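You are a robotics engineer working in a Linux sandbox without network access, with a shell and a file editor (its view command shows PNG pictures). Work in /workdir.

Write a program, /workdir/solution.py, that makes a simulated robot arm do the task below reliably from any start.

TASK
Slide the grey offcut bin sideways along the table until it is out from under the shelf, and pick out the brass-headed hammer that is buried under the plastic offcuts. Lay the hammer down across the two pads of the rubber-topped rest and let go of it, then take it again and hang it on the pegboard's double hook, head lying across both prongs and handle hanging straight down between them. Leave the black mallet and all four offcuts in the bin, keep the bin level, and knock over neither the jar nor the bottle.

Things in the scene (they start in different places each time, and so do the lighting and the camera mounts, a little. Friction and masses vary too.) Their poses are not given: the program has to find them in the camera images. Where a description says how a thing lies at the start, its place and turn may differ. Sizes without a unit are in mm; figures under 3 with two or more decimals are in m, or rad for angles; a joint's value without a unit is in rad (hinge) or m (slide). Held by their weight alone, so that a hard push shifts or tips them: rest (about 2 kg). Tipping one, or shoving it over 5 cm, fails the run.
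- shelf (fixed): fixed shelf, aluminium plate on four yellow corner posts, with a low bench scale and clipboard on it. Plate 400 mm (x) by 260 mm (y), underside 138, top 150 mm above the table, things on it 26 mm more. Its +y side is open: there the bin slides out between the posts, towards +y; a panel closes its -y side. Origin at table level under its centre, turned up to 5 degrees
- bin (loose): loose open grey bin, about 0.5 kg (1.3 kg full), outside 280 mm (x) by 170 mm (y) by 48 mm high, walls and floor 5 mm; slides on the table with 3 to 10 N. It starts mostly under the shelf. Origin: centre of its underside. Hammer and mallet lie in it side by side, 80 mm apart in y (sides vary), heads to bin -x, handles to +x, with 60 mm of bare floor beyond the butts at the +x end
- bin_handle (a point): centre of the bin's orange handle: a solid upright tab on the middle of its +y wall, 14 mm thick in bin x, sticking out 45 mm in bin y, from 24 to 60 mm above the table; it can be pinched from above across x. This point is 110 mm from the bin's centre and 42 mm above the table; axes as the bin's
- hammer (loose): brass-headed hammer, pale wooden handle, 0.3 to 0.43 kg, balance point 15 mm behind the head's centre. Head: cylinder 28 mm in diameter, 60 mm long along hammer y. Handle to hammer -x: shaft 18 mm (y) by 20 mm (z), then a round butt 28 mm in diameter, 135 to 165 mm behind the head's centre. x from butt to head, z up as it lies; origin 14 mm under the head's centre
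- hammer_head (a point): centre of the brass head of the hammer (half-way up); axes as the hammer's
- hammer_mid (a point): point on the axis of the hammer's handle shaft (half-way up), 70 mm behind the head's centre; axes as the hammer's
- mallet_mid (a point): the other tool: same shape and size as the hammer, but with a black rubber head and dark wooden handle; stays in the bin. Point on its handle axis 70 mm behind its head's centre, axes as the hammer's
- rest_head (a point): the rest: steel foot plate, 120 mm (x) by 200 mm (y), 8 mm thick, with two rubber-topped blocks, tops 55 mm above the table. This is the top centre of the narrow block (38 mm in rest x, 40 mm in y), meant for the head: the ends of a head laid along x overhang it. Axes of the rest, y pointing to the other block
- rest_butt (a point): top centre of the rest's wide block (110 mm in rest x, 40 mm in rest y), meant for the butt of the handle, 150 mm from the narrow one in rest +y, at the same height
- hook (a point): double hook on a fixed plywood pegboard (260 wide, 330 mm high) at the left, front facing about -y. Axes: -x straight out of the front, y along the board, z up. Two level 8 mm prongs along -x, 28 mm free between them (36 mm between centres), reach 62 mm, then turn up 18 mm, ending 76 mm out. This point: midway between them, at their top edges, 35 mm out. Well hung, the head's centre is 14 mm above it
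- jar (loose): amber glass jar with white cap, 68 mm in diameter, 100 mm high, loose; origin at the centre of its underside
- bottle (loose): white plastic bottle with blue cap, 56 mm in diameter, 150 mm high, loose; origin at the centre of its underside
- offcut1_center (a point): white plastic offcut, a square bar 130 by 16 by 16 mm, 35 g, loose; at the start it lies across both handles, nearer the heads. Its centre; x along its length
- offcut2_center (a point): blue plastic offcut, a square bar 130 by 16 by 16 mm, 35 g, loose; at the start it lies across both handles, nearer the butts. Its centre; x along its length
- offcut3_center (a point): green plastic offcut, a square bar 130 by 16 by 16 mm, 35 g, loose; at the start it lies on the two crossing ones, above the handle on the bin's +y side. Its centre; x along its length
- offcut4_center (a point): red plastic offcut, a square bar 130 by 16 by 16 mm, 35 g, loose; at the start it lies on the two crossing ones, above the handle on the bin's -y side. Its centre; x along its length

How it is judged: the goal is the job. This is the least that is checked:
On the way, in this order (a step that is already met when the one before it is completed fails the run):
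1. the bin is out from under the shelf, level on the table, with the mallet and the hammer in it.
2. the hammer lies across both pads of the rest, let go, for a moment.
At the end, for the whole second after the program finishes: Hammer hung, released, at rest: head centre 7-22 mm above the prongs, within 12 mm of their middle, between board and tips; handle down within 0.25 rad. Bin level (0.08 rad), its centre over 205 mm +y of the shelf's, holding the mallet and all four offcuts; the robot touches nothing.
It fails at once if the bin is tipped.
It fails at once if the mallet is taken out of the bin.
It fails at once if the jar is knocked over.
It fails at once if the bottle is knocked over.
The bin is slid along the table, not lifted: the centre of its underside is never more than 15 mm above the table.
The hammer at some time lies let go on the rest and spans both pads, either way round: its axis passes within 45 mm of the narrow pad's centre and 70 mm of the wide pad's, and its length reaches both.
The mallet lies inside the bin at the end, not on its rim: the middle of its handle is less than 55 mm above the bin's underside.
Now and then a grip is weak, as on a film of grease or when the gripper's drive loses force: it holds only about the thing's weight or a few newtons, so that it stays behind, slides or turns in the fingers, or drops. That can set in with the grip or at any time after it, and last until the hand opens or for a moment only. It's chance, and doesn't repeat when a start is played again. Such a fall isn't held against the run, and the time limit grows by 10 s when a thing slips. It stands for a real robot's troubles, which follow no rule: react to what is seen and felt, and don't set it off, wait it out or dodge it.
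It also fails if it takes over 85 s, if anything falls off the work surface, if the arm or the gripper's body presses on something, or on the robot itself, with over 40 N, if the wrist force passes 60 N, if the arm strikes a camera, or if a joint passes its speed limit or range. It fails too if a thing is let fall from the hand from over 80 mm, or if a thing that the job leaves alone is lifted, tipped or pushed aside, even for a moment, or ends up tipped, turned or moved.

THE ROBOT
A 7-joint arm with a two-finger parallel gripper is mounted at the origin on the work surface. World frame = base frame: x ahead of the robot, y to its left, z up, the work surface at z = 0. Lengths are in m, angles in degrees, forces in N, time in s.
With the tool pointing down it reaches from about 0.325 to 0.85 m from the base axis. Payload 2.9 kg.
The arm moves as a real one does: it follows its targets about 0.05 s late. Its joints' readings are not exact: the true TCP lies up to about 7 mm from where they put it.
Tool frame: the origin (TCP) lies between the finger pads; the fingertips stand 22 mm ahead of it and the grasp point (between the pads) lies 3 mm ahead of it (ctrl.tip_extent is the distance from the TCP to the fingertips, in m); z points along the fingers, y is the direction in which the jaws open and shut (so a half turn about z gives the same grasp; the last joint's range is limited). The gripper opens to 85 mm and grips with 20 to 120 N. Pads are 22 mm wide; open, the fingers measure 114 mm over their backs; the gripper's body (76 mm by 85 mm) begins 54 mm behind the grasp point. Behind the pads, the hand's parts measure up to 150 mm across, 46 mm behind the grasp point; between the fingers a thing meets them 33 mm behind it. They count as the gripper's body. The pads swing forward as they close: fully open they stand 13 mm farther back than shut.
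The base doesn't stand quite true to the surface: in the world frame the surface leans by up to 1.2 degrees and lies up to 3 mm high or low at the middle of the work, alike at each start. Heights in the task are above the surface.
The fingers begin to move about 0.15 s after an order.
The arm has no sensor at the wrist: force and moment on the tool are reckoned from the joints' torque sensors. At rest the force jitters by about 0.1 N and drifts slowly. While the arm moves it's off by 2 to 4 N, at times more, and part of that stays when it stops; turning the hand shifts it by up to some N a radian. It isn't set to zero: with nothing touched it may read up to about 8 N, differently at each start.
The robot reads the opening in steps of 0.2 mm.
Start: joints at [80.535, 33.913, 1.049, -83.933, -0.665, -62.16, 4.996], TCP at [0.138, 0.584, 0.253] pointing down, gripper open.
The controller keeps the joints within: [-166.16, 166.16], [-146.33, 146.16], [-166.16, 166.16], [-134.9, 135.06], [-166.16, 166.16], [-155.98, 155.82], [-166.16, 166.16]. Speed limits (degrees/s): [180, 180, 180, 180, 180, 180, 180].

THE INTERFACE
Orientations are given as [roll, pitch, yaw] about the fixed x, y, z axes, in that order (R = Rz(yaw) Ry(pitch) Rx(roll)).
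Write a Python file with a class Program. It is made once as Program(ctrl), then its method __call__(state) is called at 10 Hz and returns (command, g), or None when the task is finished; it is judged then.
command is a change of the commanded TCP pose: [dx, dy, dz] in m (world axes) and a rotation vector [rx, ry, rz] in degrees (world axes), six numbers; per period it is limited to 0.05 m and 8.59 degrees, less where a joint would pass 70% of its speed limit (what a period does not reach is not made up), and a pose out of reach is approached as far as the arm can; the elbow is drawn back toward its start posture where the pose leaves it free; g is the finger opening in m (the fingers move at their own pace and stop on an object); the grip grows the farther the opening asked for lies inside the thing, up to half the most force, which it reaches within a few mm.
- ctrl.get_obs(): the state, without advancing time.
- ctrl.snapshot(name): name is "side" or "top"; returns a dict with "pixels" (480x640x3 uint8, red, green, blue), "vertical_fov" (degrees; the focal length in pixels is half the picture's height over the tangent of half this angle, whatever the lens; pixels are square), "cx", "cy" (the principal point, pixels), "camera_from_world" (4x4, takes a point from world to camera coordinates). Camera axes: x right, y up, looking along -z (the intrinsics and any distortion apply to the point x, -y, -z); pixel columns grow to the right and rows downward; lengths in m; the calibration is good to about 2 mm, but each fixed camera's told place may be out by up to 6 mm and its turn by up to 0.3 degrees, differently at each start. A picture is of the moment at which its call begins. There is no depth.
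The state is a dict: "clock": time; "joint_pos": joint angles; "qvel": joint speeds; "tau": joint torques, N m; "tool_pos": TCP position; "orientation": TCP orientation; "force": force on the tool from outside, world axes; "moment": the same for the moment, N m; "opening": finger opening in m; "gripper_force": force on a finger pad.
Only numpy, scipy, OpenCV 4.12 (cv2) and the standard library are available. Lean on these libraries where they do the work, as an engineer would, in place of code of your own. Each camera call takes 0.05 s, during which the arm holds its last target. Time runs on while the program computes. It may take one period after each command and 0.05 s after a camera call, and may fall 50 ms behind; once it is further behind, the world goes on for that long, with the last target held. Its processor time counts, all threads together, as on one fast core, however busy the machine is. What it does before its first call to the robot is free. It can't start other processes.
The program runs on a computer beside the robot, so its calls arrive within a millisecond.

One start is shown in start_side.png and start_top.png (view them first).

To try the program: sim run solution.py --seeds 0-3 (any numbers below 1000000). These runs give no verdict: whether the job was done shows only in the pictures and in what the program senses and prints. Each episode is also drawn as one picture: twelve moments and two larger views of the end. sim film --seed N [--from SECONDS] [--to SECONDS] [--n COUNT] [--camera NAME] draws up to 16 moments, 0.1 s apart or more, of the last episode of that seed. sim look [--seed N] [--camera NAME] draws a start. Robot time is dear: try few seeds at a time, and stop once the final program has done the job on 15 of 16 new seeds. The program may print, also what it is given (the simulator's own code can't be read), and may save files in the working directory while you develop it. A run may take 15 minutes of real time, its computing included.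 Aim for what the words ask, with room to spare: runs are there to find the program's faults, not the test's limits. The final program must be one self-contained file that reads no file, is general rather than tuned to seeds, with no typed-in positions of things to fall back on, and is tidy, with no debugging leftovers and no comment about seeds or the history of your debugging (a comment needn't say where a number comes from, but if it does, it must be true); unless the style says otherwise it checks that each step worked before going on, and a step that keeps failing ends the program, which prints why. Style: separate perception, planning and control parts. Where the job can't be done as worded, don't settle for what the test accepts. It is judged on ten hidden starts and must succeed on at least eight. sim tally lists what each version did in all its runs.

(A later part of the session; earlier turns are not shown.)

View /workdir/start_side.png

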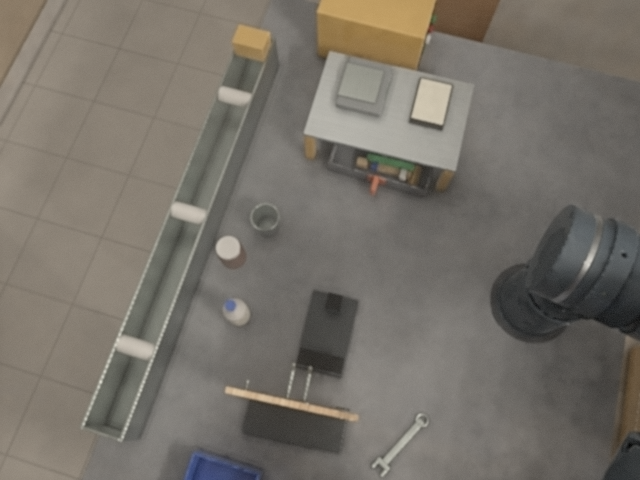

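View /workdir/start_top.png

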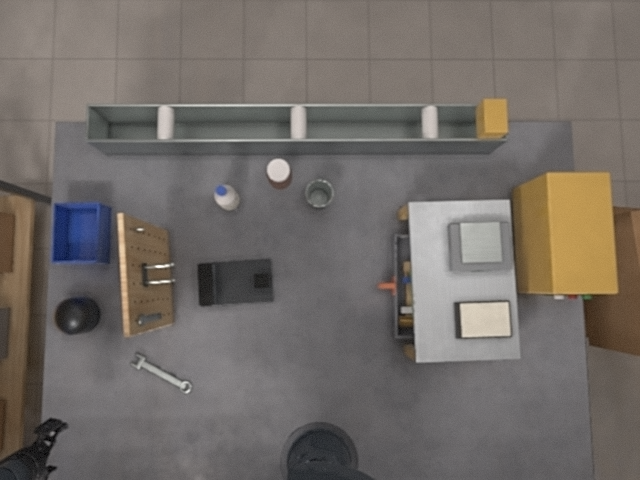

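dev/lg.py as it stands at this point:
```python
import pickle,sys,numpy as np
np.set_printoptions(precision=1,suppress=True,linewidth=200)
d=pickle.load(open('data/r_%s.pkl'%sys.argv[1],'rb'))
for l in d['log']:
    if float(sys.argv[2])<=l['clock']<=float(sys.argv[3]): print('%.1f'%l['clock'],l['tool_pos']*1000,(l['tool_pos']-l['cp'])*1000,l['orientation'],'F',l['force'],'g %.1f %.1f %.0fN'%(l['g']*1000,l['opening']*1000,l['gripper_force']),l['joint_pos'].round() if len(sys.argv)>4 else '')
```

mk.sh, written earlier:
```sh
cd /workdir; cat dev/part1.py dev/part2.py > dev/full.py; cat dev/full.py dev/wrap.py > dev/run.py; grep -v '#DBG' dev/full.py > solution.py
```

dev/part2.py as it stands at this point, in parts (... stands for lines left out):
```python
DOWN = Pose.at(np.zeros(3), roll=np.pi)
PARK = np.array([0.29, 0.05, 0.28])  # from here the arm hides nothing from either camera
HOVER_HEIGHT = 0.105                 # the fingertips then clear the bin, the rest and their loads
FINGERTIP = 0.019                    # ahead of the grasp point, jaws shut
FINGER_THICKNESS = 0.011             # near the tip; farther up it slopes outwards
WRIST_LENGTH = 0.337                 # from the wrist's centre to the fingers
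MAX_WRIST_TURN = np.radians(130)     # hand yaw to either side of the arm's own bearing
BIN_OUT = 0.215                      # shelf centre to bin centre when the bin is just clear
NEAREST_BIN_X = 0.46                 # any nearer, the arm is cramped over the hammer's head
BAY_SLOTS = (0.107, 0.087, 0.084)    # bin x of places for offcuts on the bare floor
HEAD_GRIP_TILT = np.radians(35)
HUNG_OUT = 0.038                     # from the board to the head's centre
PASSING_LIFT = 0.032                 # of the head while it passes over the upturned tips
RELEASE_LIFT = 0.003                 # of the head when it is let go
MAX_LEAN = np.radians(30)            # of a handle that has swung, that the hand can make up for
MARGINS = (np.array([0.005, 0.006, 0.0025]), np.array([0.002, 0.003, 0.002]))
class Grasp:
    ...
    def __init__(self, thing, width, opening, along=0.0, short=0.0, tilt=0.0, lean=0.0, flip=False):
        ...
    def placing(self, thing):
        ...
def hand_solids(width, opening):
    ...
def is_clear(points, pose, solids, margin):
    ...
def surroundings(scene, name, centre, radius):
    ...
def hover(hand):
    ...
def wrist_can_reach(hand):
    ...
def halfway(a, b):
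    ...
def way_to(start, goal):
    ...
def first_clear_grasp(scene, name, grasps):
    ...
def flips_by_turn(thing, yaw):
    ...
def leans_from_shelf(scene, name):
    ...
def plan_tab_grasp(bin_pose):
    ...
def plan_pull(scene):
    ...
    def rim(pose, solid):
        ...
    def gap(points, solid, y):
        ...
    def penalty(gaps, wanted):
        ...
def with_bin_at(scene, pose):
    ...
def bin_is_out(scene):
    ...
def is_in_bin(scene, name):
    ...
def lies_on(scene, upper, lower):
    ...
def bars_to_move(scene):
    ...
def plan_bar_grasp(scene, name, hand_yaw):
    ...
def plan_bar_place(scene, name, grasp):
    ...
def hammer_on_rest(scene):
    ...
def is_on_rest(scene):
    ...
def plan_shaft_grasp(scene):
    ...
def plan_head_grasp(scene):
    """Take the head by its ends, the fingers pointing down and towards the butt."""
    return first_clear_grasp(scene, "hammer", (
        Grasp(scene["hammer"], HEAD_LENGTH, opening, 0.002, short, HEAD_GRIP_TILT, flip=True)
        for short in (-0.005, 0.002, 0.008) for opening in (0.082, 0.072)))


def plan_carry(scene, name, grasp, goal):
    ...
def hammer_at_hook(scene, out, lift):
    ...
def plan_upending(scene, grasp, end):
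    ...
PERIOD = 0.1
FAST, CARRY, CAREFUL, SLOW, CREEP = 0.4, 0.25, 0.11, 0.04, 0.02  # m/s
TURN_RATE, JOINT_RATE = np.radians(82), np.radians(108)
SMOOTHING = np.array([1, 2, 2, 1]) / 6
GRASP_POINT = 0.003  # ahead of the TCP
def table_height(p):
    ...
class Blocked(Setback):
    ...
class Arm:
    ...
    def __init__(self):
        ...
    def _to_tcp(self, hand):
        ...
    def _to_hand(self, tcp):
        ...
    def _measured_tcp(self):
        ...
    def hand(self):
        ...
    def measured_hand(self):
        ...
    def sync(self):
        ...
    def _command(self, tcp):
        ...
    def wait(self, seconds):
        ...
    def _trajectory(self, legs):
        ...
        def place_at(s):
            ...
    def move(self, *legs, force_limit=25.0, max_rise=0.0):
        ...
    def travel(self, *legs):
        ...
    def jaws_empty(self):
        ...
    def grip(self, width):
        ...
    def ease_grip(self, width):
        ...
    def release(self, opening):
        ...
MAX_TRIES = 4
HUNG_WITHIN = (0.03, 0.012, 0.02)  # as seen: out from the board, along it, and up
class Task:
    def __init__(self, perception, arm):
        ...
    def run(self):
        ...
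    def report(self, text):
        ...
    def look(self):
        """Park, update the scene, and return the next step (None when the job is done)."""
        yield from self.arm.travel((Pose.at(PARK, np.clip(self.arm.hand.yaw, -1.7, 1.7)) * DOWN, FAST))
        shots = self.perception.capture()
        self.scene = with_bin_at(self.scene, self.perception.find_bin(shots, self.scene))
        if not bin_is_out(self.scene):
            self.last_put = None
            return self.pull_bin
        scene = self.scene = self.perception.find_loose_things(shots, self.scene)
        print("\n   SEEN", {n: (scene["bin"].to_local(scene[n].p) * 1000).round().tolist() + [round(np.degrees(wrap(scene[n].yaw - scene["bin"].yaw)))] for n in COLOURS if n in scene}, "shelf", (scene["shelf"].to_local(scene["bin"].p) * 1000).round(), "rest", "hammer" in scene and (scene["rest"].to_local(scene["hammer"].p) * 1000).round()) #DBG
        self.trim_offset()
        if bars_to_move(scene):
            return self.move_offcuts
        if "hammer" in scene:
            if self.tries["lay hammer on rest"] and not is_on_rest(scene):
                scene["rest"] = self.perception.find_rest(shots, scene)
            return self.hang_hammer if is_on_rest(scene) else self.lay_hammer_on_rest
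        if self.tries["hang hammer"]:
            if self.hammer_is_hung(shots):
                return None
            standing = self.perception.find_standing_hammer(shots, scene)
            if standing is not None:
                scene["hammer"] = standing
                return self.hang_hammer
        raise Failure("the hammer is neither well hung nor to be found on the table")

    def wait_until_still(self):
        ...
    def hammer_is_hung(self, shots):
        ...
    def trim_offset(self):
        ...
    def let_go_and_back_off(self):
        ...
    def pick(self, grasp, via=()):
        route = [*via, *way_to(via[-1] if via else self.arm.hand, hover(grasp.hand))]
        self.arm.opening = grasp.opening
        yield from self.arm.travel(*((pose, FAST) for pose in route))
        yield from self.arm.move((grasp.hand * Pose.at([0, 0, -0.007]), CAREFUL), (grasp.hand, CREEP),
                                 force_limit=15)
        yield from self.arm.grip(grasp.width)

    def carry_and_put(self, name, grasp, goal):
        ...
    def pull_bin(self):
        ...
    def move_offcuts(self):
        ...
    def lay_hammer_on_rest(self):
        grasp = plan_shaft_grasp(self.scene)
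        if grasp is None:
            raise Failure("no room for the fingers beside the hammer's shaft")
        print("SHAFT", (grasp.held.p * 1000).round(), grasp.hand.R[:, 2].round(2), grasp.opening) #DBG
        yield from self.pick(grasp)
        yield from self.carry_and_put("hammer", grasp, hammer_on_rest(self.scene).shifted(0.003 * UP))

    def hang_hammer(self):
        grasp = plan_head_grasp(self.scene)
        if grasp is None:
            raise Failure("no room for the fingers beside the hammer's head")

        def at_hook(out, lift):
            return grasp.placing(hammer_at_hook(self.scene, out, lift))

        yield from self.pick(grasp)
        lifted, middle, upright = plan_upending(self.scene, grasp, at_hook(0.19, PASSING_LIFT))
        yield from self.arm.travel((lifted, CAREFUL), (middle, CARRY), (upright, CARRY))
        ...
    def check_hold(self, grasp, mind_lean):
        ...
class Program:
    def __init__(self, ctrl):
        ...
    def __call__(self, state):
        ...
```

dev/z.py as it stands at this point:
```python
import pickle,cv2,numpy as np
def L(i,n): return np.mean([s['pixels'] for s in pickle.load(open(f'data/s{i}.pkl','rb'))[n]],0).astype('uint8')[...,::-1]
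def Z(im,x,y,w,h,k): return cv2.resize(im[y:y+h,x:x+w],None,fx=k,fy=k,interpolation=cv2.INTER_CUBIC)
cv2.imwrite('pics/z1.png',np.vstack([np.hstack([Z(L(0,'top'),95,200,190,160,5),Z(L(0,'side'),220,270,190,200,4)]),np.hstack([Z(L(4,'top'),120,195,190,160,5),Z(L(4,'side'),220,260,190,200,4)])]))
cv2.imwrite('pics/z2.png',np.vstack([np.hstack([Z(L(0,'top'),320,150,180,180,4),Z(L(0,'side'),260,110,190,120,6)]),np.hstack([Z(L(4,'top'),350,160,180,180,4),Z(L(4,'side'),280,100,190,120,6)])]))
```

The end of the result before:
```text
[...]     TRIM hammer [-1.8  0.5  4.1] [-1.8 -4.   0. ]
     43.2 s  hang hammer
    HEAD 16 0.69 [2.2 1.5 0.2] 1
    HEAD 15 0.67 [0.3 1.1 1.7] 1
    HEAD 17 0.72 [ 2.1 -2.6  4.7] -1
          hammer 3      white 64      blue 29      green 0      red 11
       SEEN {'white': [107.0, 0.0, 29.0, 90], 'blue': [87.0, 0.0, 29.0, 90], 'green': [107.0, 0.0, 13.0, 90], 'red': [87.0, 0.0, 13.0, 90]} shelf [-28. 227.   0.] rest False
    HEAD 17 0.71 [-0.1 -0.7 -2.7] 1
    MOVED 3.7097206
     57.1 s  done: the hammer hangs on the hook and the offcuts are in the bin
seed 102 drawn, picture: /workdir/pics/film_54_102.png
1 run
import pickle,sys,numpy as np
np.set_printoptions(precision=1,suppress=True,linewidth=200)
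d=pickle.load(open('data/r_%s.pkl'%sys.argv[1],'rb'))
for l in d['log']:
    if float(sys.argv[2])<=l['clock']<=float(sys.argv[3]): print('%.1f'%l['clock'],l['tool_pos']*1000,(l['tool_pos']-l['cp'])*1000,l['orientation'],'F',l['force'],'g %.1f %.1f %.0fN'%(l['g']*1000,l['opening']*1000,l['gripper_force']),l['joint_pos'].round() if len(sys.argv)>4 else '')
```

```bash
cd /workdir; python3 dev/lg.py 1965355 43.2 47.5 q
```

```text
43.2 [293.7  49.4 281.7] [1.6 3.8 8.4] [178.7  -0.9  94.2] F [ 0.8 -2.8  0.3] g 72.0 34.0 0N [  28.    1.  -10. -126.    1.  -51.  -77.]
43.6 [289.9  46.2 276.6] [-14.1   1.8  12.4] [179.9  -0.1  95. ] F [ 3.  -0.6  0.8] g 72.0 34.0 0N [  28.    2.  -10. -126.    1.  -51.  -77.]
43.7 [288.6  44.3 269.2] [-36.    2.   20.7] [-179.1   -1.2   95.4] F [-0.8 -1.5  0.6] g 72.0 40.0 0N [  27.    4.  -11. -126.    3.  -51.  -81.]
43.8 [304.8  44.7 257.7] [-46.3   5.1  29.3] [-179.3   -3.9   95.5] F [-0.4 -2.2  2.4] g 72.0 54.7 0N [  23.    7.  -11. -124.    7.  -49.  -88.]
43.9 [328.6  42.2 239.5] [-51.    5.4  32.9] [-179.2   -7.4   95.1] F [ 1.3 -2.4  0.4] g 72.0 69.1 0N [  17.   12.  -11. -121.   13.  -48.  -98.]
44.0 [355.9  38.2 216.5] [-53.9   4.5  32.9] [-178.9  -11.6   94.5] F [ 0.7 -0.3  0.5] g 72.0 72.0 0N [  10.   18.   -9. -118.   20.  -48. -107.]
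44.1 [388.7  34.5 192.4] [-51.9   3.8  32.3] [-179.3  -15.9   94.2] F [ 2.1 -1.7  0.3] g 72.0 72.0 0N [   2.   23.   -6. -115.   25.  -48. -115.]
44.2 [419.4  31.  168.5] [-52.2   3.4  32. ] [-179.2  -20.5   94. ] F [ 1.4 -2.   0.2] g 72.0 72.0 0N [  -4.   29.   -3. -111.   29.  -49. -122.]
44.3 [449.9  28.  144.4] [-47.6   3.   27.6] [-179.1  -25.2   93.8] F [ 2.  -2.5 -0.3] g 72.0 72.0 0N [ -10.   34.    1. -106.   31.  -51. -126.]
44.4 [478.4  24.5 120.1] [-34.6   1.1  15.1] [-178.9  -29.7   93.4] F [ 2.5 -2.1 -1.7] g 72.0 72.0 0N [ -15.   40.    4. -102.   33.  -53. -129.]
44.5 [498.5  22.  100.4] [-19.7  -0.9  -0.7] [-178.5  -33.    93. ] F [ 4.8 -3.1 -2.4] g 72.0 72.0 0N [ -18.   44.    7.  -98.   33.  -55. -130.]
44.6 [508.1  21.5  90.7] [-10.   -2.4  -9. ] [-178.3  -34.7   92.8] F [ 2.7 -3.2 -1.9] g 72.0 72.0 0N [ -20.   46.    8.  -96.   33.  -56. -130.]
44.7 [512.5  23.2  92.7] [-5.4 -3.6 -2.9] [-178.8  -35.1   93.2] F [ 3.1 -3.5 -0.2] g 72.0 72.0 0N [ -20.   46.    8.  -95.   33.  -56. -130.]
44.8 [513.8  26.7  94.7] [-3.8 -4.8  5.9] [-179.1  -35.3   93.6] F [ 1.7 -1.6 -0.2] g 72.0 72.0 0N [ -20.   46.    9.  -96.   33.  -56. -130.]
44.9 [518.9  28.5  94. ] [ 1.7 -8.8 13.4] [-179.9  -35.2   94. ] F [ 2.  -1.7  0.3] g 72.0 72.0 0N [ -20.   46.    9.  -96.   33.  -55. -130.]
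45.0 [522.4  30.8  90.5] [  5.6 -11.6  17.1] [179.3 -34.8  94.1] F [ 2.4 -2.6  1.3] g 72.0 72.0 0N [ -20.   46.   10.  -96.   34.  -54. -130.]
45.1 [521.2  36.5  82.4] [ 4.6 -9.6 14.3] [179.3 -34.8  94. ] F [ 1.4 -2.1  0.4] g 72.0 72.0 0N [ -20.   46.   10.  -97.   34.  -53. -130.]
45.2 [519.   42.8  73.3] [ 2.6 -5.4  8.2] [179.7 -35.   93.9] F [ 2.  -1.9 -0.1] g 72.0 72.0 0N [ -19.   47.   10.  -97.   34.  -52. -131.]
45.3 [517.5  46.9  67.1] [ 1.1 -2.5  3.7] [180.  -35.1  93.8] F [ 2.4 -2.4 -0.6] g 72.0 72.0 0N [ -19.   48.   11.  -97.   34.  -51. -131.]
45.4 [517.3  48.6  64.5] [ 1.1 -1.6  2.4] [180.  -35.1  93.8] F [ 1.8 -2.6 -0. ] g 72.0 72.0 0N [ -19.   48.   11.  -97.   34.  -50. -131.]
45.5 [517.8  49.8  63.7] [ 1.6 -1.   2.3] [179.8 -35.1  93.9] F [ 2.1 -2.4 -0.1] g 72.0 72.0 0N [ -19.   48.   11.  -97.   34.  -50. -131.]
45.6 [517.9  51.3  63. ] [1.7 0.4 1.8] [179.8 -35.1  94. ] F [ 1.5 -2.  -0.3] g 72.0 72.0 0N [ -19.   48.   11.  -97.   34.  -50. -131.]
45.7 [517.8  52.7  62.4] [1.6 1.8 1.2] [179.8 -35.2  94. ] F [ 0.8 -2.3 -0.5] g 53.0 72.0 0N [ -19.   48.   11.  -98.   34.  -50. -131.]
45.8 [517.8  54.   62.3] [1.6 3.1 1.1] [179.8 -35.2  93.9] F [ 1.7 -2.6  0.5] g 53.0 72.0 0N [ -19.   48.   12.  -98.   34.  -50. -130.]
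45.9 [517.   54.2  61.9] [0.7 3.3 0.7] [179.9 -35.1  94.1] F [-2.4 -4.4  3.4] g 53.0 66.2 1N [ -19.   48.   12.  -98.   34.  -50. -130.]
46.0 [516.4  54.2  62. ] [0.2 3.2 0.8] [-180.   -35.2   94. ] F [ 0.8 -2.7  9.7] g 53.0 59.2 65N [ -19.   48.   12.  -98.   34.  -50. -130.]
46.1 [516.4  54.2  62. ] [ 0.2  3.2 -1. ] [-179.9  -35.3   94. ] F [ 0.4 -2.8  9.8] g 53.0 59.2 65N [ -19.   48.   12.  -98.   34.  -50. -130.]
46.2 [516.4  54.2  62. ] [ 0.2  3.2 -6.5] [-179.9  -35.3   94. ] F [ 1.6 -2.8 10.6] g 53.0 59.2 65N [ -20.   48.   12.  -98.   34.  -50. -130.]
46.3 [516.4  54.2  62. ] [  0.2   3.1 -15.6] [-179.7  -35.3   93.7] F [ 3.9 -1.4  7.6] g 53.0 59.2 65N [ -20.   48.   12.  -98.   33.  -50. -130.]
46.4 [515.9  53.1  64.6] [ -0.4   1.  -24.2] [-179.5  -35.    93.2] F [ 0.8 -0.9 -4.9] g 53.0 59.2 65N [ -20.   48.   12.  -98.   33.  -50. -129.]
46.5 [516.   53.5  77.5] [ -0.3  -1.1 -22.9] [-178.5  -35.2   91.8] F [ 2.9 -0.8 -3.2] g 53.0 59.2 65N [ -20.   46.   12.  -98.   33.  -51. -127.]
46.6 [512.7  54.5  90.1] [ -3.7  -3.9 -22.2] [-175.4  -35.1   87.4] F [-0.1 -2.3 -3.2] g 53.0 59.2 65N [ -19.   45.   12.  -98.   33.  -53. -123.]
46.7 [513.1  57.  102.5] [ -3.4  -5.7 -22.1] [-170.4  -34.3   80.4] F [ 2.9 -2.5 -4. ] g 53.0 59.2 65N [ -18.   45.   10.  -97.   33.  -55. -116.]
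46.8 [513.6  61.3 114.3] [ -3.1  -5.7 -22.5] [-164.3  -32.7   71.7] F [ 1.1 -2.9 -3.7] g 53.0 59.2 65N [ -16.   44.    9.  -95.   33.  -58. -107.]
46.9 [513.3  65.2 125.6] [ -3.4  -6.  -23.2] [-158.2  -30.    63. ] F [ 3.1 -1.5 -3. ] g 53.0 59.2 65N [-15.  44.   8. -93.  33. -61. -99.]
47.0 [512.9  68.3 136.9] [ -4.   -7.2 -24.1] [-153.   -26.5   55. ] F [ 2.3 -1.1 -3.7] g 53.0 59.2 65N [-14.  44.   7. -91.  33. -64. -90.]
47.1 [513.   72.4 148.8] [ -4.   -7.4 -24.4] [-148.4  -22.6   47.3] F [ 2.2 -0.9 -2.6] g 53.0 59.2 65N [-13.  44.   6. -90.  33. -67. -81.]
47.2 [513.3  76.7 160.8] [ -3.8  -7.4 -24.6] [-144.5  -18.2   40.2] F [ 2.1 -1.5 -3.7] g 53.0 59.2 65N [-13.  44.   5. -88.  34. -70. -73.]
47.3 [513.5  80.9 172.8] [ -3.7  -7.5 -24.8] [-141.2  -13.3   33.5] F [ 1.9 -1.4 -1.7] g 53.0 59.2 65N [-12.  44.   4. -87.  35. -73. -64.]
47.4 [513.7  85.1 184.8] [ -3.6  -7.6 -24.8] [-138.7   -8.2   27.3] F [ 3.1 -2.2 -2.7] g 53.0 59.2 65N [-12.  44.   4. -86.  35. -75. -56.]
47.5 [514.   89.3 196.7] [ -3.3  -8.4 -23.1] [-136.7   -2.8   21.3] F [ 2.7 -1.9 -3.9] g 53.0 59.2 65N [-12.  44.   4. -85.  36. -77. -48.]
```

```bash
cd /workdir; cat > dev/ov2.py <<'E'
import pickle,sys,glob,numpy as np
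from scipy.spatial.transform import Rotation as Ro
np.set_printoptions(precision=1,suppress=True,linewidth=220)
for f in sorted(glob.glob('data/r_*.pkl'))[:16]:
    L=pickle.load(open(f,'rb'))['log']; print(f)
    for i in range(1,len(L)):
        if L[i]['g']<L[i-1]['g']-0.012 and any(abs(L[i]['g']-w)<1e-4 for w in (.007,.009,.011,.053)):
            R=Ro.from_euler('xyz',L[i]['orientation'],degrees=True).as_matrix()
            d=np.array([(L[k]['tool_pos']-L[i]['cp'])@R for k in range(i-11,i+3)])*1000
            # across-jaw error while fingertips are within 30 mm of the end
            m=d[:,2]>-32
            print('  g%2.0f op%2.0f'%(L[i]['g']*1000,L[i-1]['g']*1000),d[m,1],'max %.1f'%np.abs(d[m,1]).max())
E
python3 dev/ov2.py | awk '{print}' | head -130
```

```text
data/r_0094664.pkl
  g 7 op45 [4.2 1.7 1.1 1.1 1.5 2.  2.  1.7 1.4 1.2] max 4.2
  g 9 op42 [-1.  -1.7 -1.7 -1.3 -0.8 -0.3 -0.2 -0.   0.1  0.4  0.7] max 1.7
  g 9 op42 [ 0.9 -0.2 -0.4 -0.3 -0.1 -0.1 -0.1 -0.1 -0. ] max 0.9
  g 9 op42 [ 1.5  0.2 -0.4 -0.8 -1.5 -2.6 -2.3 -0.2  0.9] max 2.6
  g 9 op42 [0.9 0.1 0.3 0.9 1.4 1.2 0.7 0.3 0.1] max 1.4
  g11 op42 [ 0.6  0.6  0.3 -0.2 -0.8 -0.5 -0.4 -0.2 -0. ] max 0.8
  g53 op82 [2.5 0.9 0.3 0.8 1.6 1.9 2.  2.1 2.3] max 2.5
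data/r_0134097.pkl
  g 7 op45 [3.4 1.6 1.2 1.2 1.6 2.1 2.  1.5 1.2 1.1] max 3.4
  g 9 op42 [-0.8 -1.  -1.1 -0.8 -0.5 -0.2 -0.1 -0.1 -0.   0.1  0.3] max 1.1
  g 9 op42 [-2.2 -1.2 -0.3  0.1  0.1  0.   0.   0.2  0.3] max 2.2
  g 9 op42 [ 1.   0.2  0.2  0.2  0.  -0.7 -1.7 -2.6 -1. ] max 2.6
  g 9 op42 [1.  0.1 0.2 0.9 1.4 1.4 1.1 0.9 0.6] max 1.4
  g11 op42 [-0.2 -0.1  0.1 -0.  -0.1 -0.2 -0.2 -0.2 -0.1] max 0.2
  g53 op82 [6.3 2.7 1.1 1.3 1.7 1.8 1.5 1.3 1.1] max 6.3
data/r_0134889.pkl
  g 7 op45 [2.1 0.7 0.6 0.6 1.1 1.5 1.5 1.3 1.2 1.2] max 2.1
  g 9 op42 [-1.6 -1.3 -1.  -0.6 -0.5 -0.3 -0.1 -0.1 -0.1 -0.   0. ] max 1.6
  g 9 op42 [-3.  -1.7 -0.7 -0.2 -0.2 -0.2 -0.1  0.1  0.3] max 3.0
  g 9 op42 [-0.9 -0.1 -0.2 -0.8 -1.3 -1.3 -1.  -1.  -0.9] max 1.3
  g 9 op42 [-0.8  0.  -0.1 -0.7 -1.3 -1.4 -1.2 -1.1 -1.2] max 1.4
  g11 op42 [-0.1 -0.3 -0.4 -0.4 -0.4 -0.3 -0.3 -0.3 -0.3 -0.3] max 0.4
  g11 op42 [ 0.  -0.1 -0.1 -0.1 -0.2 -0.2 -0.3 -0.4 -0.4] max 0.4
  g53 op82 [5.  2.3 1.1 1.2 1.6 1.5 1.3 1.3 1.3] max 5.0
data/r_0240735.pkl
  g 7 op45 [3.  1.3 0.9 0.9 1.2 1.6 1.6 1.4 1.3 1.3] max 3.0
  g 9 op42 [-0.6 -1.5 -1.4 -1.3 -0.9 -0.5 -0.3 -0.2 -0.   0.2  0.5] max 1.5
  g 9 op42 [ 0.3 -0.2 -0.2  0.   0.2  0.2 -0.1 -0.2 -0.2] max 0.3
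  g 9 op42 [-0.8 -0.3 -0.3 -0.9 -1.5 -1.5 -1.3 -1.1 -1.1] max 1.5
  g 9 op42 [-0.9 -0.1 -0.3 -1.  -1.4 -1.5 -1.3 -1.1 -1.1] max 1.5
  g11 op30 [ 0.1 -0.1 -0.2 -0.3 -0.2 -0.2 -0.2 -0.2 -0.2 -0.3] max 0.3
  g11 op36 [-0.1  0.2  0.2 -0.1 -0.5 -0.7 -0.6 -0.6 -0.5] max 0.7
  g53 op82 [6.5 2.8 1.2 1.3 1.7 1.6 1.4 1.2 1.2] max 6.5
data/r_0355776.pkl
  g 7 op45 [3.9 3.4 3.1 1.3 1.4 1.6 1.4 0.9 0.6 0.4] max 3.9
  g 9 op42 [ 1.  -1.5 -1.1 -0.9 -0.4 -0.3 -0.1  0.1  0.1  0.1  0.1  0.1] max 1.5
  g 9 op42 [ 0.8 -0.1 -0.3 -0.2  0.   0.1  0.1  0.1  0.1] max 0.8
  g 9 op42 [ 1.5  0.2 -0.5 -1.  -1.7 -2.9 -1.7 -0.   0.9] max 2.9
  g 9 op42 [0.9 0.1 0.2 0.8 1.4 1.5 1.3 1.1 1.1] max 1.5
  g11 op36 [0.2 0.2 0.2 0.2 0.3 0.2 0.1 0.1 0.1] max 0.3
  g53 op82 [5.2 2.2 1.1 1.2 1.5 1.5 1.3 1.2 1.1] max 5.2
data/r_0407036.pkl
  g 7 op45 [5.  2.7 1.5 1.3 1.5 1.7 1.5 1.1 0.8 0.6] max 5.0
  g 9 op42 [-1.4 -0.6 -0.9 -0.4 -0.3 -0.2 -0.1 -0.1 -0.1 -0.1 -0. ] max 1.4
  g 9 op42 [ 0.6  0.1 -0.  -0.1 -0.3 -0.3 -0.3 -0.3 -0.3] max 0.6
  g 9 op42 [-1.4 -0.4 -0.3 -0.9 -1.5 -1.5 -1.3 -1.2 -1.1] max 1.5
  g 9 op42 [-0.8  0.1 -0.  -0.7 -1.3 -1.3 -1.1 -0.9 -0.9] max 1.3
  g 9 op42 [-6.1 -2.3 -1.1 -1.5 -1.9 -1.9 -1.5 -1.3 -1.3] max 6.1
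  g11 op42 [-0.2 -0.3 -0.4 -0.4 -0.3 -0.1 -0.  -0.1 -0.   0.1] max 0.4
  g53 op82 [4.9 2.4 1.  1.1 1.6 1.7 1.6 1.6 1.3] max 4.9
data/r_0684270.pkl
  g 7 op45 [2.2 0.7 0.6 0.7 1.1 1.5 1.5 1.3 1.2 1.2] max 2.2
  g 9 op42 [-1.1 -1.6 -1.6 -1.1 -0.7 -0.3 -0.1 -0.1  0.   0.2  0.4] max 1.6
  g 9 op42 [-2.5 -1.4 -0.6 -0.2 -0.1 -0.2 -0.1  0.   0.2] max 2.5
  g 9 op42 [-0.9 -0.1 -0.2 -0.8 -1.3 -1.3 -1.  -1.  -0.9] max 1.3
  g 9 op42 [-0.9  0.1 -0.1 -0.8 -1.3 -1.4 -1.2 -1.1 -1.1] max 1.4
  g11 op42 [ 0.2 -0.1 -0.2 -0.2 -0.2 -0.3 -0.3 -0.3 -0.3 -0.4] max 0.4
  g11 op42 [-0.1 -0.1 -0.1 -0.1 -0.2 -0.2 -0.3 -0.4 -0.5] max 0.5
  g53 op82 [6.2 4.2 1.7 1.5 1.8 1.7 1.4 1.2 1.2] max 6.2
data/r_0864700.pkl
  g 7 op45 [ 4.9  3.3  1.5  1.2  1.4  1.6  1.3  0.7  0.3 -0. ] max 4.9
  g 9 op42 [-0.7 -0.8 -0.5 -0.3 -0.1  0.1  0.   0.   0.1  0.1] max 0.8
  g 9 op42 [ 0.6  0.  -0.1 -0.1 -0.1 -0.1 -0.1 -0.  -0. ] max 0.6
  g 9 op42 [ 3.7  1.1  0.2 -0.3 -0.6 -1.2 -2.2 -2.9 -0.6  0.8] max 3.7
  g 9 op42 [ 0.7 -0.2 -0.1  0.6  1.2  1.2  0.8  0.5  0.4] max 1.2
  g11 op36 [ 0.8  0.4  0.2 -0.3 -0.9 -0.6 -0.4 -0.3 -0.2] max 0.9
  g53 op82 [5.7 4.8 2.  1.6 1.9 1.8 1.4 1.1 1. ] max 5.7
data/r_1152938.pkl
  g 7 op45 [ 3.4  2.7  2.   1.4  1.3  1.3  0.8  0.  -0.5 -1.5] max 3.4
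  g 9 op42 [-1.2  0.  -0.1  0.2  0.1  0.2  0.3  0.2  0.1  0.  -0.1] max 1.2
  g 9 op42 [-2.2 -1.2 -0.3  0.1  0.1  0.   0.1  0.2  0.4] max 2.2
  g 9 op42 [-1.1 -0.2 -0.2 -0.8 -1.4 -1.5 -1.3 -1.1 -1. ] max 1.5
  g 9 op42 [-0.1  0.3 -0.  -0.7 -1.3 -1.5 -1.3 -1.2 -1.2] max 1.5
  g11 op42 [-0.3 -0.3 -0.3 -0.3 -0.1  0.1  0.1  0.1  0.2  0.3] max 0.3
  g53 op82 [5.2 4.6 3.  1.9 2.2 2.  1.5 1.2 0.8] max 5.2
data/r_1263671.pkl
  g 7 op45 [3.  1.  0.7 0.7 1.1 1.6 1.6 1.3 1.2 1.3] max 3.0
  g 9 op42 [ 2.2 -0.7 -1.2 -1.1 -0.8 -0.6 -0.2 -0.1  0.   0.1  0.3  0.5] max 2.2
  g 9 op42 [ 1.1 -0.4 -0.5 -0.3 -0.   0.   0.   0.   0.1] max 1.1
  g 9 op42 [ 1.1  0.2 -0.4 -0.8 -1.3 -2.3 -2.4 -0.4  0.7] max 2.4
  g 9 op42 [0.9 0.1 0.3 0.9 1.4 1.4 1.1 0.8 0.7] max 1.4
  g11 op42 [-0.1  0.1  0.2  0.1  0.  -0.1 -0.1  0.   0.1] max 0.2
  g11 op42 [2.5 1.2 0.8 1.1 1.5 1.5 1.3 1.2 1.1] max 2.5
  g53 op82 [6.9 4.  1.9 1.7 1.9 1.7 1.3 1.  0.8] max 6.9
data/r_1503716.pkl
  g 7 op45 [5.3 2.8 1.4 1.2 1.4 1.6 1.3 0.8 0.4 0.1] max 5.3
  g 9 op42 [-1.  -1.3 -1.2 -1.  -0.7 -0.3 -0.2 -0.1  0.   0.3  0.5] max 1.3
  g 9 op42 [ 0.2 -0.4 -0.5 -0.2  0.1  0.2  0.1  0.1  0.1] max 0.5
  g 9 op42 [ 1.5  0.2 -0.4 -0.9 -1.5 -2.6 -2.1 -0.2  0.8] max 2.6
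  g 9 op42 [0.9 0.1 0.3 0.9 1.3 1.2 0.9 0.5 0.3] max 1.3
  g11 op36 [-0.1  0.   0.1  0.  -0.  -0.1 -0.1 -0.1  0. ] max 0.1
  g53 op82 [4.3 2.1 1.  1.1 1.5 1.6 1.4 1.5 1.5] max 4.3
  g53 op82 [-2.6 -1.8 -0.6 -0.5 -0.9 -1.2 -1.  -0.9 -0.6] max 2.6
data/r_1604216.pkl
  g 7 op45 [3.5 1.3 0.9 0.9 1.2 1.6 1.6 1.4 1.3 1.3] max 3.5
  g 9 op42 [ 0.5 -2.1 -1.1 -0.8 -0.3 -0.3 -0.1  0.   0.1  0.   0.   0. ] max 2.1
  g 9 op42 [-1.  -0.7 -0.5 -0.1  0.1 -0.  -0.1 -0.1 -0.2] max 1.0
  g 9 op42 [ 1.   0.2  0.2  0.2  0.  -0.6 -1.6 -2.4 -1.4] max 2.4
  g 9 op42 [1.  0.2 0.3 0.9 1.4 1.4 1.  0.7 0.6] max 1.4
  g11 op36 [-0.1  0.   0.   0.   0.  -0.1 -0.1 -0.1 -0. ] max 0.1
  g53 op82 [6.4 2.7 1.3 1.3 1.7 1.6 1.3 1.2 1.1] max 6.4
  g11 op42 [ 1.4  1.1  0.2 -0.9  0.4  1.2  1.3  1.1  1.1  1.1] max 1.4
  g53 op82 [-0.4 -1.  -1.2 -0.7  0.   0.6  0.8  1.1  1.7  2.5] max 2.5
data/r_1645083.pkl
  g 7 op45 [4.7 2.1 1.4 1.4 1.5 1.8 1.6 1.2 0.9 0.7] max 4.7
  g 9 op42 [-0.7 -1.1 -1.5 -1.1 -0.7 -0.4 -0.3 -0.2 -0.2  0.   0.2] max 1.5
  g 9 op42 [ 0.4  0.1  0.1 -0.1 -0.3 -0.3 -0.3 -0.3 -0.3] max 0.4
  g 9 op42 [ 3.8  1.1  0.2 -0.2 -0.6 -1.1 -2.1 -3.1 -0.8  0.7] max 3.8
  g 9 op42 [ 0.7 -0.2  0.1  0.9  1.2  1.2  0.9  0.6  0.5] max 1.2
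  g11 op30 [ 0.3  0.3  0.  -0.6 -0.7 -0.5 -0.5 -0.4 -0.3] max 0.7
  g53 op82 [5.3 2.5 1.1 1.2 1.7 1.7 1.5 1.4 1.1] max 5.3
  g53 op82 [5.7 2.4 1.1 1.2 1.6 1.6 1.3 1.2 1.2] max 5.7
data/r_1722797.pkl
  g 7 op45 [5.1 2.3 1.4 1.1 1.4 1.6 1.4 1.  0.6 0.4] max 5.1
  g 9 op42 [-1.1 -0.6 -0.6 -0.3 -0.1  0.1  0.2  0.2  0.2  0.2  0.3] max 1.1
  g 9 op42 [-1.6 -0.9 -0.4  0.   0.1  0.  -0.   0.   0.1] max 1.6
  g 9 op42 [-1.2 -0.2 -0.2 -0.8 -1.4 -1.4 -1.2 -1.  -0.9] max 1.4
  g 9 op42 [-0.5  0.4 -0.3 -1.  -1.6 -1.6 -1.3 -1.2 -1.2] max 1.6
  g11 op36 [ 0.1 -0.  -0.1 -0.1 -0.1 -0.  -0.  -0.  -0.  -0. ] max 0.1
  g53 op82 [6.4 2.8 1.2 1.3 1.6 1.6 1.3 1.2 1.1] max 6.4
  g11 op42 [0.4 0.4 0.3 0.4 0.3 0.2 0.2 0.2 0.2 0.1] max 0.4
  g53 op82 [-0.1 -0.6 -0.8 -0.4  0.4  1.   1.2  1.4  2.1  2.9] max 2.9
data/r_1965355.pkl
  g 7 op45 [4.4 2.2 1.3 1.1 1.4 1.6 1.4 1.  0.6 0.4] max 4.4
  g 9 op42 [-1.5 -0.8 -0.8 -0.4 -0.1  0.1  0.3  0.2  0.2  0.3  0.4] max 1.5
  g 9 op42 [-0.4  0.1  0.5  0.7  0.7  0.5  0.4  0.3  0.2] max 0.7
  g 9 op42 [ 3.4  1.1  0.2  0.  -0.1 -0.5 -1.4 -2.6 -2.1  0.2] max 3.4
  g 9 op42 [ 0.4 -0.5  0.   1.   1.5  1.5  1.   0.7  0.6] max 1.5
  g11 op42 [ 0.5  0.5  0.3 -0.1 -0.7 -0.3 -0.2 -0.1  0. ] max 0.7
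```

```bash
cd /workdir; python3 - <<'E'
p='dev/part2.py'; s=open(p).read()
for a,b in [("""        yield from self.arm.travel(*((pose, FAST) for pose in route))
        yield from self.arm.move((grasp.hand * Pose""","""        yield from self.arm.travel(*((pose, FAST) for pose in route))
        yield from self.arm.wait(0.3)  # the arm overshoots by several mm after a fast move
        yield from self.arm.move((grasp.hand * Pose"""),
("for opening in (0.082, 0.072)))","for opening in (0.082, 0.078, 0.074)))"),
("""        if bars_to_move(scene):
            return self.move_offcuts
        if "hammer" in scene:
            if self.tries["lay hammer on rest"] and not is_on_rest(scene):
                scene["rest"] = self.perception.find_rest(shots, scene)
            return""","""        if "hammer" in scene and self.tries["lay hammer on rest"] and not is_on_rest(scene):
            scene["rest"] = self.perception.find_rest(shots, scene)
            scene = self.scene = self.perception.find_loose_things(shots, scene)
        if bars_to_move(scene):
            return self.move_offcuts
        if "hammer" in scene:
            return"""),
("""        print("SHAFT",""","""        print("SHAFT","""),
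("""        def at_hook(out, lift):""","""        print("HEADGRASP", grasp.opening, (grasp.held.p * 1000).round()) #DBG
        def at_hook(out, lift):""")]:
    assert a in s,a; s=s.replace(a,b)
open(p,'w').write(s)
E
sh dev/mk.sh; sim run dev/run.py --seeds 102 | grep -v -e BAR -e SEEN -e white; python3 dev/ov2.py | grep -A8 1965355; sed -i 's/\[:16\]//' dev/ov2.py
```

```text
seed 102: ran (60.79 s, 0.64 s of it while the program computed)
  peaks (forces smoothed over 0.04 s; joint_speed as a share of its limit): {'wrist_N': 19.28, 'joint_speed': 0.57}
  printed:
    ID 1965355
    BASE [-3.   2.4 -0. ] [np.float64(0.78), np.float64(0.85)]
      0.8 s  pull bin
    TRIM bin [-0.5 -0.5  4.1] [-1.3 -4.   0. ]
      9.1 s  move offcuts
     36.3 s  lay hammer on rest
    SHAFT [-36.  -0.  10.] [-0.  0. -1.] 0.042
    TRIM hammer [-2.   1.7  4.3] [-1.8 -4.   0. ]
     45.0 s  hang hammer
    HEADGRASP 0.078 [ 2.  0. -4.]
    HEAD 16 0.7 [ 1.9  1.4 -1.3] 1
    HEAD 15 0.71 [0.5 1.2 0.3] 1
    HEAD 17 0.68 [ 2.6 -2.3  5.2] -1
    HEAD 17 0.69 [ 0.3 -0.  -3.6] 1
    MOVED 3.173884
     59.2 s  done: the hammer hangs on the hook and the offcuts are in the bin
seed 102 drawn, picture: /workdir/pics/film_55_102.png
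1 run
data/r_1965355.pkl
  g 7 op45 [4.7 2.2 1.4 1.1 1.4 1.7 1.5 1.  0.7 0.5] max 4.7
  g 9 op42 [-0.5 -0.4 -0.   0.2  0.2  0.1  0.1  0.1  0.2] max 0.5
  g 9 op42 [0.9 0.8 0.5 0.6 0.5 0.4 0.3 0.3 0.2] max 0.9
  g 9 op42 [ 1.5  1.8  1.7  1.6  1.1  1.   0.2 -0.9 -1.6  0.4] max 1.8
  g 9 op42 [-0.  -0.1  0.4  0.8  1.3  1.3  1.   0.7  0.7] max 1.3
  g11 op42 [ 0.5  0.4  0.2 -0.1 -0.6 -0.7 -0.4 -0.3 -0.2] max 0.7
  g53 op78 [1.9 0.8 0.5 1.  1.5 1.6 1.5 1.6 1.7] max 1.9
data/r_2201712.pkl
```

```bash
cd /workdir; md5sum solution.py; grep -n -A8 'def hang_hammer' solution.py; sim run solution.py --seeds 200-203 | tee final.txt
```

```text
7a3705d4ad4f93df2af096a654e13232  solution.py
1309:    def hang_hammer(self):
1310-        grasp = plan_head_grasp(self.scene)
1311-        if grasp is None:
1312-            raise Failure("no room for the fingers beside the hammer's head")
1313-
1314-        def at_hook(out, lift):
1315-            return grasp.placing(hammer_at_hook(self.scene, out, lift))
1316-
1317-        yield from self.pick(grasp)
seed 200: ran (61.95 s, 0.65 s of it while the program computed)
  peaks (forces smoothed over 0.04 s; joint_speed as a share of its limit): {'wrist_N': 26.53, 'joint_speed': 0.52}
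  printed:
      0.8 s  pull bin
      9.8 s  move offcuts
     37.3 s  lay hammer on rest
     46.3 s  hang hammer
     60.5 s  done: the hammer hangs on the hook and the offcuts are in the bin
seed 201: ran (68.29 s, 0.59 s of it while the program computed)
  peaks (forces smoothed over 0.04 s; joint_speed as a share of its limit): {'wrist_N': 9.69, 'joint_speed': 0.56}
  printed:
      0.9 s  pull bin
      6.3 s  setback: the load slipped out of the fingers
      8.7 s  pull bin
     16.7 s  move offcuts
     44.2 s  lay hammer on rest
     52.9 s  hang hammer
     66.9 s  done: the hammer hangs on the hook and the offcuts are in the bin
seed 202: ran (61.4 s, 0.7 s of it while the program computed)
  peaks (forces smoothed over 0.04 s; joint_speed as a share of its limit): {'wrist_N': 10.37, 'joint_speed': 0.59}
  printed:
      0.9 s  pull bin
      9.8 s  move offcuts
     37.0 s  lay hammer on rest
     45.9 s  hang hammer
     60.0 s  done: the hammer hangs on the hook and the offcuts are in the bin
seed 203: ran (62.11 s, 0.61 s of it while the program computed)
  peaks (forces smoothed over 0.04 s; joint_speed as a share of its limit): {'wrist_N': 19.54, 'joint_speed': 0.59}
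  printed:
      0.8 s  pull bin
     10.0 s  move offcuts
     37.8 s  lay hammer on rest
     46.6 s  hang hammer
     60.7 s  done: the hammer hangs on the hook and the offcuts are in the bin
seed 200 drawn, picture: /workdir/pics/film_59_200.png
seed 201 drawn, picture: /workdir/pics/film_59_201.png
seed 202 drawn, picture: /workdir/pics/film_59_202.png
seed 203 drawn, picture: /workdir/pics/film_59_203.png
4 run
```

```bash
cd /workdir; cat > dev/ends.py <<'E'
import cv2,sys,glob,numpy as np
rows=[]
for s in sys.argv[1:]:
    f=max(glob.glob(f'pics/film_*_{s}.png'),key=lambda f:int(f.split('_')[1])); im=cv2.imread(f)[675:]
    a=cv2.resize(im[120:350,60:420],None,fx=1.7,fy=1.7,interpolation=cv2.INTER_CUBIC); b=cv2.resize(im[170:430,730:1010],(421,391),interpolation=cv2.INTER_CUBIC)
    r=np.hstack([a,b]); cv2.putText(r,s,(5,20),0,.7,(0,255,255),2); rows.append(r)
cv2.imwrite('pics/z1.png',np.vstack([np.hstack(rows[i:i+2]) for i in range(0,len(rows),2)]))
E
python3 dev/ends.py 200 201 202 203; sim run solution.py --seeds 204-207 | tee -a final.txt | grep -v drawn
```

View /workdir/pics/z1.png

```text
seed 204: ran (67.52 s, 0.82 s of it while the program computed)
  peaks (forces smoothed over 0.04 s; joint_speed as a share of its limit): {'wrist_N': 20.07, 'joint_speed': 0.61}
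  printed:
      0.9 s  pull bin
      9.8 s  move offcuts
     33.7 s  setback: the load slipped out of the fingers
     35.8 s  move offcuts
     43.2 s  lay hammer on rest
     52.0 s  hang hammer
     66.1 s  done: the hammer hangs on the hook and the offcuts are in the bin
seed 205: ran (61.79 s, 0.49 s of it while the program computed)
  peaks (forces smoothed over 0.04 s; joint_speed as a share of its limit): {'wrist_N': 23.74, 'joint_speed': 0.5}
  printed:
      0.8 s  pull bin
      9.7 s  move offcuts
     37.2 s  lay hammer on rest
     46.0 s  hang hammer
     60.4 s  done: the hammer hangs on the hook and the offcuts are in the bin
seed 206: ran (62.6 s, 0.6 s of it while the program computed)
  peaks (forces smoothed over 0.04 s; joint_speed as a share of its limit): {'wrist_N': 20.48, 'joint_speed': 0.58}
  printed:
      0.8 s  pull bin
     10.2 s  move offcuts
     37.7 s  lay hammer on rest
     46.4 s  hang hammer
     61.2 s  done: the hammer hangs on the hook and the offcuts are in the bin
seed 207: ran (61.31 s, 0.51 s of it while the program computed)
  peaks (forces smoothed over 0.04 s; joint_speed as a share of its limit): {'wrist_N': 24.65, 'joint_speed': 0.5}
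  printed:
      0.8 s  pull bin
      9.8 s  move offcuts
     37.2 s  lay hammer on rest
     45.9 s  hang hammer
     59.9 s  done: the hammer hangs on the hook and the offcuts are in the bin
4 run
```

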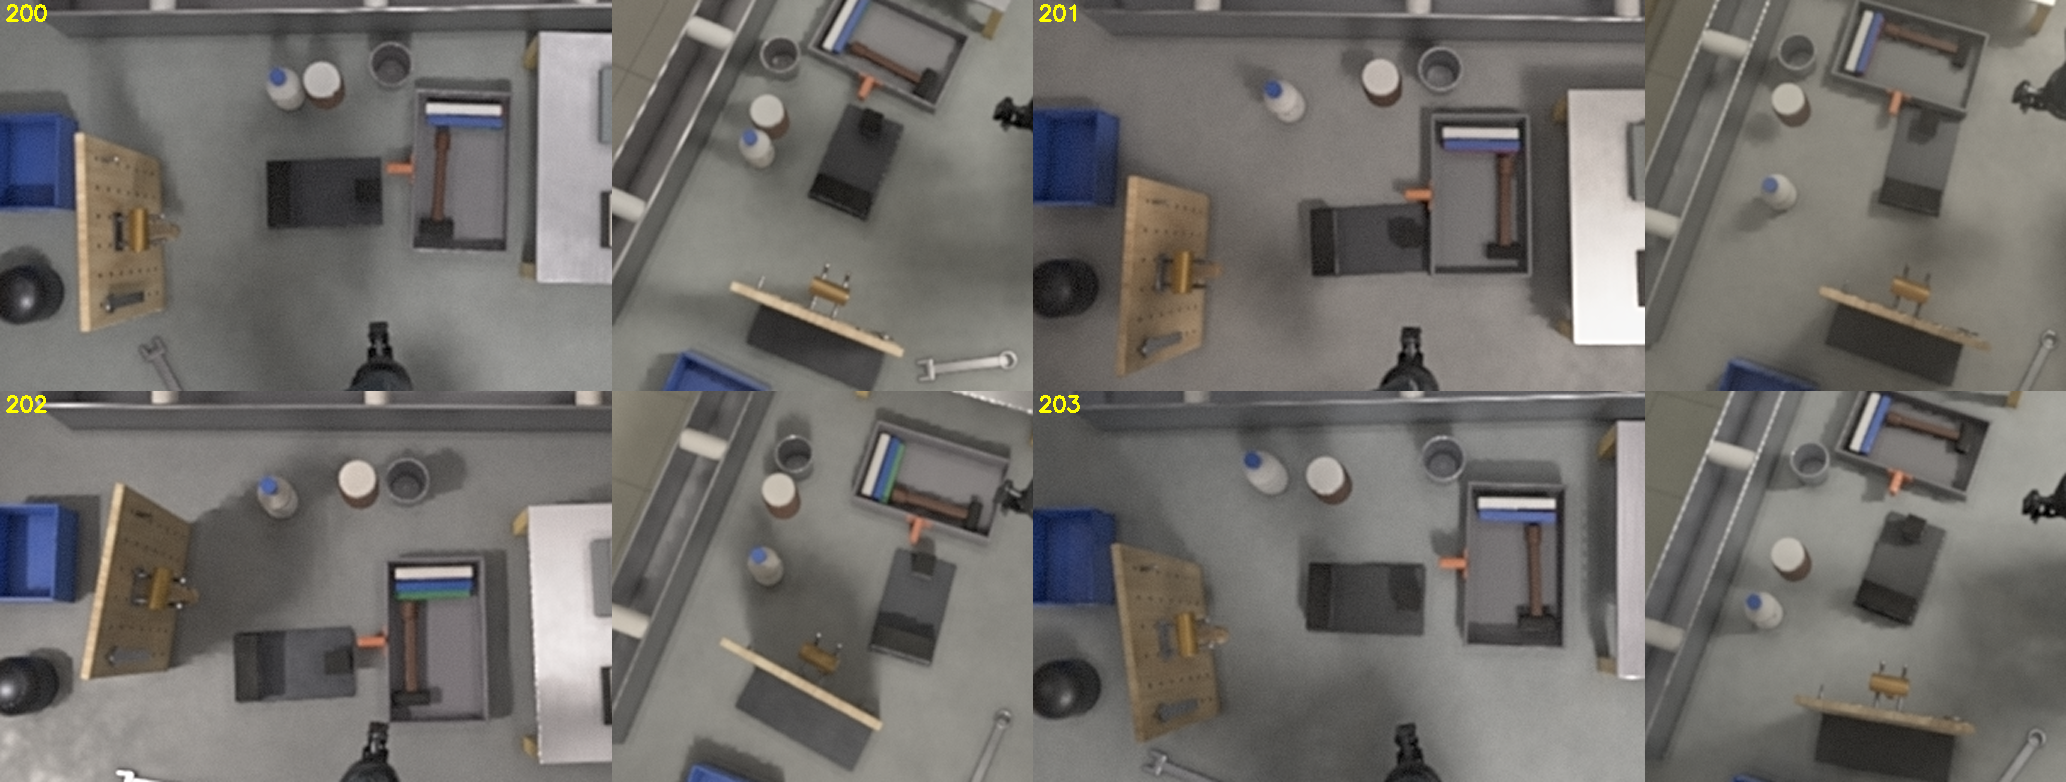

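```bash
cd /workdir; python3 dev/ends.py 204 205 206 207; sim run solution.py --seeds 208-211 | tee -a final.txt | grep -v drawn
```

View /workdir/pics/z1.png

```text
seed 208: ran (68.56 s, 1.66 s of it while the program computed)
  peaks (forces smoothed over 0.04 s; joint_speed as a share of its limit): {'wrist_N': 34.39, 'joint_speed': 0.58}
  printed:
      0.9 s  pull bin
      9.5 s  move offcuts
     36.8 s  lay hammer on rest
     45.5 s  hang hammer
     49.3 s  setback: the load slipped out of the fingers
     51.4 s  lay hammer on rest
     54.6 s  setback: the jaws shut to 0.011 m, not 0.018 m
     56.6 s  lay hammer on rest
     59.8 s  setback: the jaws shut to 0.011 m, not 0.018 m
     61.8 s  lay hammer on rest
     64.9 s  setback: the jaws shut to 0.011 m, not 0.018 m
    stopped: 'lay hammer on rest' did not work in 4 tries
seed 209: ran (69.16 s, 0.66 s of it while the program computed)
  peaks (forces smoothed over 0.04 s; joint_speed as a share of its limit): {'wrist_N': 20.87, 'joint_speed': 0.49}
  printed:
      0.8 s  pull bin
      6.3 s  setback: the load slipped out of the fingers
      8.7 s  pull bin
     16.9 s  move offcuts
     44.4 s  lay hammer on rest
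     53.6 s  hang hammer
     67.8 s  done: the hammer hangs on the hook and the offcuts are in the bin
seed 210: ran (61.64 s, 0.54 s of it while the program computed)
  peaks (forces smoothed over 0.04 s; joint_speed as a share of its limit): {'wrist_N': 20.12, 'joint_speed': 0.5}
  printed:
      0.8 s  pull bin
      9.6 s  move offcuts
     37.0 s  lay hammer on rest
     46.0 s  hang hammer
     60.2 s  done: the hammer hangs on the hook and the offcuts are in the bin
seed 211: ran (67.6 s, 0.7 s of it while the program computed)
  peaks (forces smoothed over 0.04 s; joint_speed as a share of its limit): {'wrist_N': 20.18, 'joint_speed': 0.5}
  printed:
      0.8 s  pull bin
      9.6 s  move offcuts
     33.2 s  setback: the load slipped out of the fingers
     35.3 s  move offcuts
     42.7 s  lay hammer on rest
     51.7 s  hang hammer
     66.2 s  done: the hammer hangs on the hook and the offcuts are in the bin
4 run
```

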